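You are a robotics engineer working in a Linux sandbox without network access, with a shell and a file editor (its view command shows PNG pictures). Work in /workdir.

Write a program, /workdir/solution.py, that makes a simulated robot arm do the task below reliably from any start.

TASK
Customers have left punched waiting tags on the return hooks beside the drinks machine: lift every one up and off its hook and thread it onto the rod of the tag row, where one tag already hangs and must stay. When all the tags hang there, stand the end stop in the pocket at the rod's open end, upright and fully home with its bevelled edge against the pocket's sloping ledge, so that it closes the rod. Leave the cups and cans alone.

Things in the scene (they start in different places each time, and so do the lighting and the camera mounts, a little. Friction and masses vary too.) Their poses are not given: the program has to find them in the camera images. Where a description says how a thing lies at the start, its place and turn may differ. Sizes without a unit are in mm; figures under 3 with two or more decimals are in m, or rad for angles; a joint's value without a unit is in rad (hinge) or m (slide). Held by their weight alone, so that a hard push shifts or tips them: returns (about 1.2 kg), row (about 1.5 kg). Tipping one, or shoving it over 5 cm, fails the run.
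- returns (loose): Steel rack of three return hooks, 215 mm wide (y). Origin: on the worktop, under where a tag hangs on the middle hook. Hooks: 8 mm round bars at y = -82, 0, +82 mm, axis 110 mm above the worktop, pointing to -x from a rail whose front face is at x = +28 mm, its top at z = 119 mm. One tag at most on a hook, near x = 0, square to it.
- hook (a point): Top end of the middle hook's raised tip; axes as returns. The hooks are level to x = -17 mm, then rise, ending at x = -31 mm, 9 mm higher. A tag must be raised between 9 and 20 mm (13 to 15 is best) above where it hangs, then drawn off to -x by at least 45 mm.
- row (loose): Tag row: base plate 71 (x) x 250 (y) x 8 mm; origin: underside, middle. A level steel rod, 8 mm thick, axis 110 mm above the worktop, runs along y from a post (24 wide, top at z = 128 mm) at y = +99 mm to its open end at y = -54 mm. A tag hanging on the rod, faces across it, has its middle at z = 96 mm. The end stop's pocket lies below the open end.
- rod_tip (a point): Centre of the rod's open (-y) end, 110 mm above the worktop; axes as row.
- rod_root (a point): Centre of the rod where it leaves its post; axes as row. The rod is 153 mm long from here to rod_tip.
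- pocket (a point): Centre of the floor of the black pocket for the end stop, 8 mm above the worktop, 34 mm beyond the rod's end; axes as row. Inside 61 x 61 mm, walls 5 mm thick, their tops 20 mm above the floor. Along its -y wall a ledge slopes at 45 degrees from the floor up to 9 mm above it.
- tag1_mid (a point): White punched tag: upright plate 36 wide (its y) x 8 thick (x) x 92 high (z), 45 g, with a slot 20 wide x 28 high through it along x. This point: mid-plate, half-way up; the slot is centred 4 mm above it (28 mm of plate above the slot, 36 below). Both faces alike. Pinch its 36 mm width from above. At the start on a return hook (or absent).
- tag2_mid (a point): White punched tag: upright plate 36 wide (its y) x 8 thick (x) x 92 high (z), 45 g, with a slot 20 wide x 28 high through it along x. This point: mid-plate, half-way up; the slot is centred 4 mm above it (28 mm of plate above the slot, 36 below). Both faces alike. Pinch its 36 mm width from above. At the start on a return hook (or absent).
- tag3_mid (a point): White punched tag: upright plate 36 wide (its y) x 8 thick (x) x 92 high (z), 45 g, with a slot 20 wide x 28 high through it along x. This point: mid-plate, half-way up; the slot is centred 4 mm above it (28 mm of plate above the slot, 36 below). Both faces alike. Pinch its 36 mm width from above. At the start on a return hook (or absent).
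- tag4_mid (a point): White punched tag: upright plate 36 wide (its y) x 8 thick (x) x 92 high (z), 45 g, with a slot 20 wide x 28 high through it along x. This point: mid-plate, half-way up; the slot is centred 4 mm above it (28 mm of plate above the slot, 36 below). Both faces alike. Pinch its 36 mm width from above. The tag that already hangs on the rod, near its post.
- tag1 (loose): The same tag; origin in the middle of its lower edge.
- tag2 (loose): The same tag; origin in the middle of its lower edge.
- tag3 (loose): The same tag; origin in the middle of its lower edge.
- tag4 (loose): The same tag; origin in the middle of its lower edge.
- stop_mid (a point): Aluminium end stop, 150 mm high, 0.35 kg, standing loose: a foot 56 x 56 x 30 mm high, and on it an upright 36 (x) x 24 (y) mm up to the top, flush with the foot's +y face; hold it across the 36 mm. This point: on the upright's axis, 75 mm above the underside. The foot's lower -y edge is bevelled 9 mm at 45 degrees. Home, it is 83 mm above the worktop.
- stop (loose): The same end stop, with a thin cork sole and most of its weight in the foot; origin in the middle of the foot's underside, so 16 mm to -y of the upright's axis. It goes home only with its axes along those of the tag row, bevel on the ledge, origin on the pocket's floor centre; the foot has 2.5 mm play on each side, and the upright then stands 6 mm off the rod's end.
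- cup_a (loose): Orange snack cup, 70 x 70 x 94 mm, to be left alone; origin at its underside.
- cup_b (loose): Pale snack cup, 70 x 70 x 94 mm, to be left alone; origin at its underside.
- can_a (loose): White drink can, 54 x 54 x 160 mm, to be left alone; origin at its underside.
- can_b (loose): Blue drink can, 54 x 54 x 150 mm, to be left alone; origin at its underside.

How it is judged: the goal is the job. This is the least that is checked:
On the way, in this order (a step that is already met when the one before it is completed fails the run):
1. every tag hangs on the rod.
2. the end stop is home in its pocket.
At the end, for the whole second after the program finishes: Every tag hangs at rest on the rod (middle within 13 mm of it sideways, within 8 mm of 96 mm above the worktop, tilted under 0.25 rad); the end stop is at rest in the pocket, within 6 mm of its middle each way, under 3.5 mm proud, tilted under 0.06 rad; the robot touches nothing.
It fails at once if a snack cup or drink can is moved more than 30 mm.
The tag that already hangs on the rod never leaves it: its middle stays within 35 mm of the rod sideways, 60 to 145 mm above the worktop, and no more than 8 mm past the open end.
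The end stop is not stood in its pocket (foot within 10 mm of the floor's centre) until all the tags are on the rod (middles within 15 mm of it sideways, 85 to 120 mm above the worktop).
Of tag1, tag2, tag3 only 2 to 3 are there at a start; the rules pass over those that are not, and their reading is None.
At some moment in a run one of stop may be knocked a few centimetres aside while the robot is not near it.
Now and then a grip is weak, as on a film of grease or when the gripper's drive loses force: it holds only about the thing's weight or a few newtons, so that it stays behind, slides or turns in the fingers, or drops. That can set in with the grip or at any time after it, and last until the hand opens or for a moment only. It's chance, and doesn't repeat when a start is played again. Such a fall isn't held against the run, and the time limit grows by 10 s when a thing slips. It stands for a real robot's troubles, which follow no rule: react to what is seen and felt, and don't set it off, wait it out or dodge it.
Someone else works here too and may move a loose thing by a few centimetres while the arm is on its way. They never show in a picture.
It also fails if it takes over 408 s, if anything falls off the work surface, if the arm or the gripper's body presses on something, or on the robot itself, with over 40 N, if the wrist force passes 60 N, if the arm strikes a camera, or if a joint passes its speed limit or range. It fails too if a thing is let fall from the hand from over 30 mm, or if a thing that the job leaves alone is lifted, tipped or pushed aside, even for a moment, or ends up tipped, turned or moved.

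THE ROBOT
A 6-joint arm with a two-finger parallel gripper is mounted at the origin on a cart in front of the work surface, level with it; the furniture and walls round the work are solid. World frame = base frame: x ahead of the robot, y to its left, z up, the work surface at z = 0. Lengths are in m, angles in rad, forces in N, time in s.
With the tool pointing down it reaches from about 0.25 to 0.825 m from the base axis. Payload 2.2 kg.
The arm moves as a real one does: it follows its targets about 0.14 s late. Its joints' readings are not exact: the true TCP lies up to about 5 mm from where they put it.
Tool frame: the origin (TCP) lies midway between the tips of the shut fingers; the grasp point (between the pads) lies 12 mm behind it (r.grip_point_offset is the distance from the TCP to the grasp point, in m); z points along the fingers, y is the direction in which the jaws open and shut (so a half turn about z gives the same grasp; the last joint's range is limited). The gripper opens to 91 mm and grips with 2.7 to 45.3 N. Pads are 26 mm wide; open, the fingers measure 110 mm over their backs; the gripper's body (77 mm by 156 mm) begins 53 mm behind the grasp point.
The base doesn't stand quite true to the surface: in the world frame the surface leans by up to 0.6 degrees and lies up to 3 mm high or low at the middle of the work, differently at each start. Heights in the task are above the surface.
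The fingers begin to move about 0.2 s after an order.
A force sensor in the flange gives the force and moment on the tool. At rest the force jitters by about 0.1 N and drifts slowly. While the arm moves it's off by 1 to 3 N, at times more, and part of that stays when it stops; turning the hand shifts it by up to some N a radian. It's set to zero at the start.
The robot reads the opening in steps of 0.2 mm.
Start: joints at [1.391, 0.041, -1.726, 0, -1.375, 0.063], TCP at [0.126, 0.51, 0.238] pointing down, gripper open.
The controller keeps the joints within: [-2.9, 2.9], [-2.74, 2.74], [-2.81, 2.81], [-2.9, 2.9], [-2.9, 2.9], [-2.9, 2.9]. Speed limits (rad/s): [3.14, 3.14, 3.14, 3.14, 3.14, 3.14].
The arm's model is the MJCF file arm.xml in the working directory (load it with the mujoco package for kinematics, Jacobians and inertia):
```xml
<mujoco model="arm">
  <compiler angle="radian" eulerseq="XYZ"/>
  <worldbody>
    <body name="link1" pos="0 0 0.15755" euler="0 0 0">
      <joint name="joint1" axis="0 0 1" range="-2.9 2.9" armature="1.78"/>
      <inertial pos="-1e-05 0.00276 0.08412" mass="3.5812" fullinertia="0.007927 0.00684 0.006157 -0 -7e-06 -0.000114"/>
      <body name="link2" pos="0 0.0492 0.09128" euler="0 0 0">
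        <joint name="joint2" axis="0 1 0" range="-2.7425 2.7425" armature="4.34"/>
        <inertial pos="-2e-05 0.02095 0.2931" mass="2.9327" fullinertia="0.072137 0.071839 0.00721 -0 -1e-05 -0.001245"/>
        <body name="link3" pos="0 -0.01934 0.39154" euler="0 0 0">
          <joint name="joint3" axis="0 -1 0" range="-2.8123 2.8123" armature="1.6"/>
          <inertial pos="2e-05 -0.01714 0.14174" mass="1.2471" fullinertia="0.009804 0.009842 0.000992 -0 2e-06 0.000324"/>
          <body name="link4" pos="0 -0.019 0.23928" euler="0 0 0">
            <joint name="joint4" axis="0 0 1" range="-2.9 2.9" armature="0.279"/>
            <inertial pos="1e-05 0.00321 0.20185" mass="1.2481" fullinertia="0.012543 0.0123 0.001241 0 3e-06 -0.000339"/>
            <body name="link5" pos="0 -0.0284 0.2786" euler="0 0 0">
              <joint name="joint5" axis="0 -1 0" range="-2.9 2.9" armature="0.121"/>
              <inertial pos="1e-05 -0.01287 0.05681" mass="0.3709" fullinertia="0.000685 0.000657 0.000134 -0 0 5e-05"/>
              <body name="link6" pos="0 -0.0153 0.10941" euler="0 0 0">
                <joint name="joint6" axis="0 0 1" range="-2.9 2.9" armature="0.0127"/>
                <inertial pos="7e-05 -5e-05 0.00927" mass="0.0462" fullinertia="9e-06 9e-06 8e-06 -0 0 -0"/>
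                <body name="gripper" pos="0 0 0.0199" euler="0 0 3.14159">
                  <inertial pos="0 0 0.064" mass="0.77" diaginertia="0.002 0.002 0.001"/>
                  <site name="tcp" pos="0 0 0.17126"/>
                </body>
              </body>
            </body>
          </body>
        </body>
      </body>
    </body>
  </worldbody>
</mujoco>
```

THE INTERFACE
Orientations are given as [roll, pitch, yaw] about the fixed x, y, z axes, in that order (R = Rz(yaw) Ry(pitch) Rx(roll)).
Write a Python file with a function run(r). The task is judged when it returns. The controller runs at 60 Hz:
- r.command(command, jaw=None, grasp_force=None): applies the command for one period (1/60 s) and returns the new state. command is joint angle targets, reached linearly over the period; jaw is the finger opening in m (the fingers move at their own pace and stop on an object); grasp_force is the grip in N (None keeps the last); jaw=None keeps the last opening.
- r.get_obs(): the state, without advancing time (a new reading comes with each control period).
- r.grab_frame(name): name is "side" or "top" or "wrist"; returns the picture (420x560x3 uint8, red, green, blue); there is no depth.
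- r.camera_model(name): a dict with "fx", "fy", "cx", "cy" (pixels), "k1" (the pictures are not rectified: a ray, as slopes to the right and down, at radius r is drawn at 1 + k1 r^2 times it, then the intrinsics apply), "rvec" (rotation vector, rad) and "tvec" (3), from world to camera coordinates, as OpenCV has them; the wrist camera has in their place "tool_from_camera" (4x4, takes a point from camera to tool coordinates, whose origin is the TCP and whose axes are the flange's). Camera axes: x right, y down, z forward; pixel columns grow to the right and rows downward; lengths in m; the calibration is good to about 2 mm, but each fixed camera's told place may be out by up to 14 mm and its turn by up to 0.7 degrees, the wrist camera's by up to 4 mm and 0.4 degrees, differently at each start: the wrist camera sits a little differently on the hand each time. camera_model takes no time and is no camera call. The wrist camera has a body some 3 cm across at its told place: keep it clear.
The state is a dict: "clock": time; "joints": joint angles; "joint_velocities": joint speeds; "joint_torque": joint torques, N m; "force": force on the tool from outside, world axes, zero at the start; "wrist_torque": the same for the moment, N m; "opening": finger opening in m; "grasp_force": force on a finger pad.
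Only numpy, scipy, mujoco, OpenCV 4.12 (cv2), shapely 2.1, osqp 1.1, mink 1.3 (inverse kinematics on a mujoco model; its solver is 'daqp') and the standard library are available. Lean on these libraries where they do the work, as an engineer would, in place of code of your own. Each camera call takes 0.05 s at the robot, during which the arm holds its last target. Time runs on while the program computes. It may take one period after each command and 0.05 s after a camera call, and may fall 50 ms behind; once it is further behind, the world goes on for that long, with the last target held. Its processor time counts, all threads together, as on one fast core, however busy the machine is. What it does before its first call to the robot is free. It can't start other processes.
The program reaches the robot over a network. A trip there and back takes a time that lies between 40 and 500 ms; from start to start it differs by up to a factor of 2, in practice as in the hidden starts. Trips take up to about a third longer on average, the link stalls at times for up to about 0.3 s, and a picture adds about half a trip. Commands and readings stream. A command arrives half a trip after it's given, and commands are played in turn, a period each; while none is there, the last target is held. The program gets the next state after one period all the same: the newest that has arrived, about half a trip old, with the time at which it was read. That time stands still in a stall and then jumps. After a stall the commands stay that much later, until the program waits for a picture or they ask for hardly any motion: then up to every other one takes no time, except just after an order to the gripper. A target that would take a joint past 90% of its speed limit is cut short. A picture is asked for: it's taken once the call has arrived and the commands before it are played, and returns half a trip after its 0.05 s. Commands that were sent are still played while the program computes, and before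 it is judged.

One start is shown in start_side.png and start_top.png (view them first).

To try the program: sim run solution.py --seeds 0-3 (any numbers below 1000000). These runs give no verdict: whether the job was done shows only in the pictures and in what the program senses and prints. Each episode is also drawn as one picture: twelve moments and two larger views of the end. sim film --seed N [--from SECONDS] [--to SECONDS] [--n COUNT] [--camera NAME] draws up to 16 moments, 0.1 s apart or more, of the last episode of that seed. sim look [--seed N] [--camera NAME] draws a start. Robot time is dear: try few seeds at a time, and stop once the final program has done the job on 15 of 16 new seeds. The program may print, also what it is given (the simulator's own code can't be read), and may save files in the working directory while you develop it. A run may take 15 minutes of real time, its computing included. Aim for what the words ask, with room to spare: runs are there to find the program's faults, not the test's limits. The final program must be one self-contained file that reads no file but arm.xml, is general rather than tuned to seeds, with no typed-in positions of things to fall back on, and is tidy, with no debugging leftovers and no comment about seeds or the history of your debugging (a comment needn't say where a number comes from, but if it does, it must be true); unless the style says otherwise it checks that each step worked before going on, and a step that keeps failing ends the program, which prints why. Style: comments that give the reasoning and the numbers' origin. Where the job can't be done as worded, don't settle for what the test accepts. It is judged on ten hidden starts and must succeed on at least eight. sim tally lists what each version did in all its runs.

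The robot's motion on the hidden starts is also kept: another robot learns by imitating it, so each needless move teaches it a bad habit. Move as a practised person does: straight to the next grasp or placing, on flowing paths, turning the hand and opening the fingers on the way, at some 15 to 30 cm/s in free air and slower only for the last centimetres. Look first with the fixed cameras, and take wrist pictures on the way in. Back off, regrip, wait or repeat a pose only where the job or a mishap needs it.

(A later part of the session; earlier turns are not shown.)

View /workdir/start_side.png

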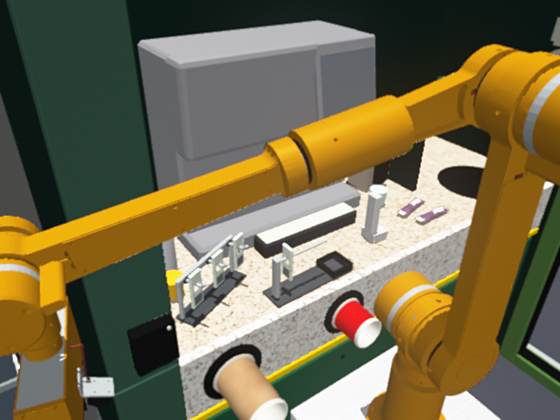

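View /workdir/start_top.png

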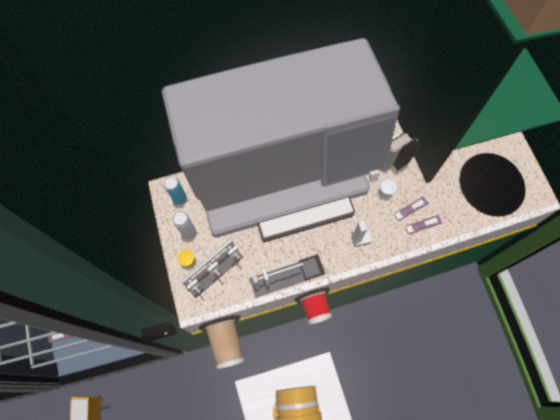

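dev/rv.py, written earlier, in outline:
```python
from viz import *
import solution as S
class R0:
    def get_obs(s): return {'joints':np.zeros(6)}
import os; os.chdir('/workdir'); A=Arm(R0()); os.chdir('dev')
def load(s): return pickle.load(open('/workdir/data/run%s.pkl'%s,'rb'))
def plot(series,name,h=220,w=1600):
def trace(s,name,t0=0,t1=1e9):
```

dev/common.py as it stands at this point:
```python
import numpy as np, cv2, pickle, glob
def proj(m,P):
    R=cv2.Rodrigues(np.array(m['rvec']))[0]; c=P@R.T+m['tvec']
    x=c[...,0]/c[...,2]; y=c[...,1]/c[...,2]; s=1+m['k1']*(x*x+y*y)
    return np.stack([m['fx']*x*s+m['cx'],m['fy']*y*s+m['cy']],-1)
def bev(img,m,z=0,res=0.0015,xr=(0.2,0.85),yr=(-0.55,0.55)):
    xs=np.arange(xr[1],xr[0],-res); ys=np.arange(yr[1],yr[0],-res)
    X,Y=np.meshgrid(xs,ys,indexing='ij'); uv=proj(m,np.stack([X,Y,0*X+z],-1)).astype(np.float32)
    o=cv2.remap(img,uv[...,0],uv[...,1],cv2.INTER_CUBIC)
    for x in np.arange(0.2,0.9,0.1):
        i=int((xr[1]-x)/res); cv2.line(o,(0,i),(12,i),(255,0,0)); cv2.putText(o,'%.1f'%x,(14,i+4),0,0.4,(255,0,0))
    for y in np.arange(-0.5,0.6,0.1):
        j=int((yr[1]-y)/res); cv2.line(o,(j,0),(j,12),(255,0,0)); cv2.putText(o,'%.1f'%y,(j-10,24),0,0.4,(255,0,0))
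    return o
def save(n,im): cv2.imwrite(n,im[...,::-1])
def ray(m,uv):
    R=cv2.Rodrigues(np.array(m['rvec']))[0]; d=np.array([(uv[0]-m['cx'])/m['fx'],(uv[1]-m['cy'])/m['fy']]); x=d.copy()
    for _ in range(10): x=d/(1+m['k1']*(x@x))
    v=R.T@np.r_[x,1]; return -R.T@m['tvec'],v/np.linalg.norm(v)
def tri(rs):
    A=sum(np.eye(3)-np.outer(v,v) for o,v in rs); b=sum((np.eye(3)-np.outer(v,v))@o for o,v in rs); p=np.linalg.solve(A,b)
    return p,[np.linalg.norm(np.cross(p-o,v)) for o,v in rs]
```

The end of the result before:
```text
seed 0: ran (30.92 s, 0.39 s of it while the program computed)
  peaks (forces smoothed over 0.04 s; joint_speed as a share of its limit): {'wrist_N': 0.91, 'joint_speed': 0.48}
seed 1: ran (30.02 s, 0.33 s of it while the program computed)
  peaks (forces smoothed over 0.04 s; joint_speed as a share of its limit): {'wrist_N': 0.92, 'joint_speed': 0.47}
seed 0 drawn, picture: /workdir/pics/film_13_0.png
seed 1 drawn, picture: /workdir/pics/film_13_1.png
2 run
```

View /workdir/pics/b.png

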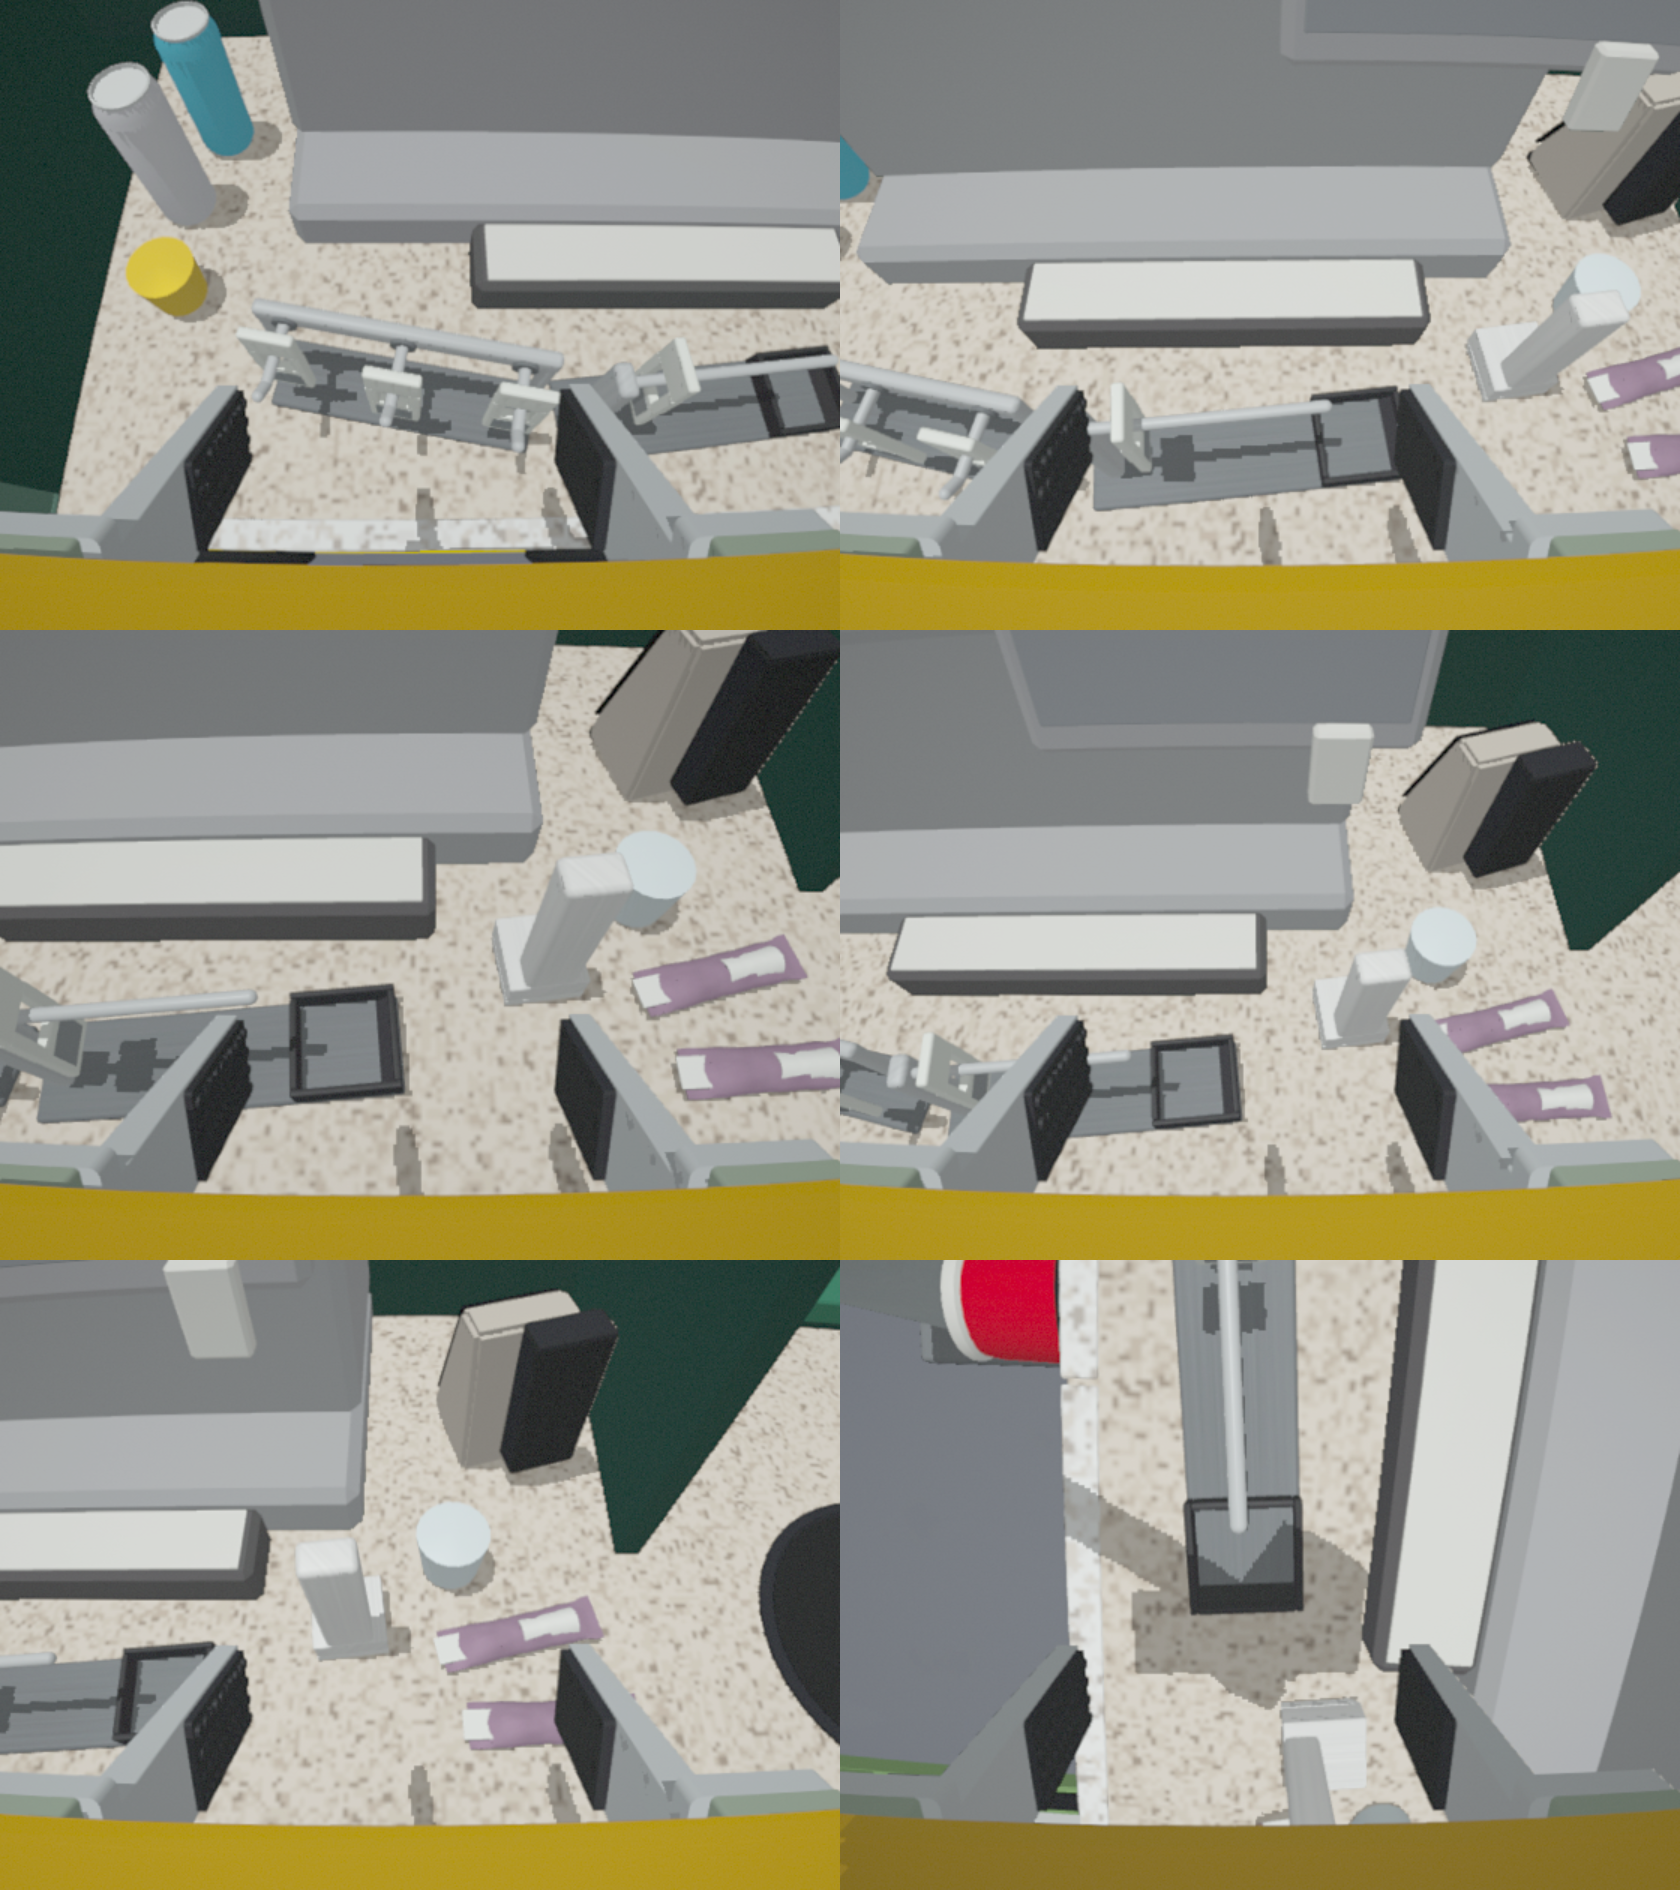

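```bash
cd /workdir/dev; cat > t5.py <<'E'
from rv import *
from common import tri
out,Q,C,m,row=pickle.load(open('../data/p2_0.22294.pkl','rb'))
def ray(i,uv):
    uv=(np.array(uv)-[840*(i%2),630*(i//2)]+.5)/1.5-.5
    d=np.array([(uv[0]-m['cx'])/m['fx'],(uv[1]-m['cy'])/m['fy']]); x=d.copy()
    for _ in range(10): x=d/(1+m['k1']*(x@x))
    T=out[i][2]@C; return T[:3,3],unit(T[:3,:3]@np.r_[x,1])
for n,a in {'panel low left':[(1,(1292,58)),(3,(1040,746))],'panel low right':[(3,(1416,742)),(4,(303,1287))],'lever top left':[(1,(1603,52)),(3,(1316,735)),(4,(167,1268))],'lever bottom left':[(1,(1568,128)),(3,(1310,802)),(4,(192,1357))],'lever bottom right':[(1,(1617,130)),(3,(1361,803)),(4,(252,1356))],
 'tray top right':[(1,(1423,316)),(2,(423,900)),(3,(1256,969)),(4,(240,1568))],'partition foot':[(2,(803,890)),(3,(1571,949)),(4,(616,1552))],'cup top':[(2,(652,866)),(3,(1442,937)),(4,(453,1534))],'base right':[(1,(1505,238)),(2,(537,820)),(3,(1348,897)),(4,(350,1492))]}.items():
    p,e=tri([ray(i,uv) for i,uv in a]); print(n,p*1000,np.array(e)*1000)
for f in sorted(glob.glob('../data/p2_*')):
    out,Q,C,m,row=pickle.load(open(f,'rb')); res=[]; print(f)
    for tag,p,T,st,n in out:
        if tag!='b': continue
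        v=View(p,m,T@C,345); ot=fingers(T,st['opening'])
        if not res: row=find_standing(v,Thing(ROW,level(row)),ot+[Thing(TAG,on_rod(row,.075))],.06,.3,.075).pose
        ft=settle(v,Thing(ROW,row),[.01]*3+[.02]*3,ot+[Thing(TAG,on_rod(row,.075))],9); res.append((ft,st['joints'],Q[n-1][0]))
    T=A.forward(res[0][1]); mujoco.mj_comPos(A.model,A.data); J=np.zeros((6,6)); mujoco.mj_jacSite(A.model,A.data,J[:3],J[3:],0)
    for k in range(6):
        a,b=res[1+2*k],res[2+2*k]   # a arrives moving -, b arrives moving +
        E=b[0].pose@inv(a[0].pose); P=np.array([[0,-.05,.11],[0,-.09,.02],[.03,.05,0],[-.03,.05,0]]); P=apply(a[0].pose,P); d=(apply(E,P)-P).ravel()
        Jk=(J[:3,k]+np.cross(J[3:,k],P-T[:3,3])).ravel(); bk=d@Jk/(Jk@Jk)
        print(' joint',k+1,'backlash mrad %.1f'%(bk*1000),'rms mm %.2f resid %.2f'%(1000*np.sqrt((d**2).mean()*3),1000*np.sqrt(((d-bk*Jk)**2).mean()*3)),'read-target',(a[1]-a[2])[k]*1000,(b[1]-b[2])[k]*1000,round(a[0].support,2))
E
python t5.py
```

```text
panel low left [ 596.72 -270.92  283.75] [1.47 1.47]
panel low right [ 607.34 -471.75  270.23] [2.46 2.46]
lever top left [ 594.15 -416.54  291.37] [4.08 2.18 2.92]
lever bottom left [ 584.78 -416.13  250.89] [3.89 1.78 3.06]
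lever bottom right [ 585.52 -444.83  249.87] [4.05 1.8  2.93]
tray top right [ 570.51 -387.55   57.59] [3.82 0.68 3.88 2.59]
partition foot [ 607.19 -695.61   14.59] [1.87 2.79 1.47]
cup top [ 600.98 -551.94   54.  ] [1.63 1.96 0.96]
base right [ 639.73 -469.91   61.17] [7.6  2.81 3.05 3.69]
../data/p2_0.21869.pkl
 joint 1 backlash mrad 15.3 rms mm 6.80 resid 0.35 read-target 1.3819488745764192 -2.3158913998055226 0.82
 joint 2 backlash mrad 10.4 rms mm 5.15 resid 0.53 read-target 0.6393652758268087 -0.6886933775628323 0.83
 joint 3 backlash mrad 7.8 rms mm 6.19 resid 0.12 read-target 1.7210624412071773 -1.6139103533014953 0.83
 joint 4 backlash mrad 11.3 rms mm 5.26 resid 0.31 read-target 2.544264602845324 -1.601862386289685 0.83
 joint 5 backlash mrad 14.1 rms mm 6.76 resid 0.29 read-target 1.9108898444635258 -2.367308367688503 0.83
 joint 6 backlash mrad 11.5 rms mm 1.03 resid 0.39 read-target 0.7548962310026663 -0.6863846225324544 0.83
../data/p2_0.22294.pkl
 joint 1 backlash mrad 14.7 rms mm 7.99 resid 0.27 read-target 0.7261396632165518 -0.5596514860168877 0.97
 joint 2 backlash mrad 20.3 rms mm 11.83 resid 0.10 read-target 0.5996479795371268 -0.5816226461250462 0.97
 joint 3 backlash mrad 14.5 rms mm 11.01 resid 0.50 read-target 1.699182873615701 -1.9861563675733773 0.97
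 joint 4 backlash mrad 10.2 rms mm 4.90 resid 0.39 read-target 1.9461642929650562 -3.959960764483554 0.97
 joint 5 backlash mrad 15.1 rms mm 7.26 resid 0.21 read-target 1.6768579867869615 -2.378096601292734 0.96
 joint 6 backlash mrad 16.1 rms mm 1.59 resid 0.47 read-target 1.3783085371867898 -1.5164292273608382 0.96
```

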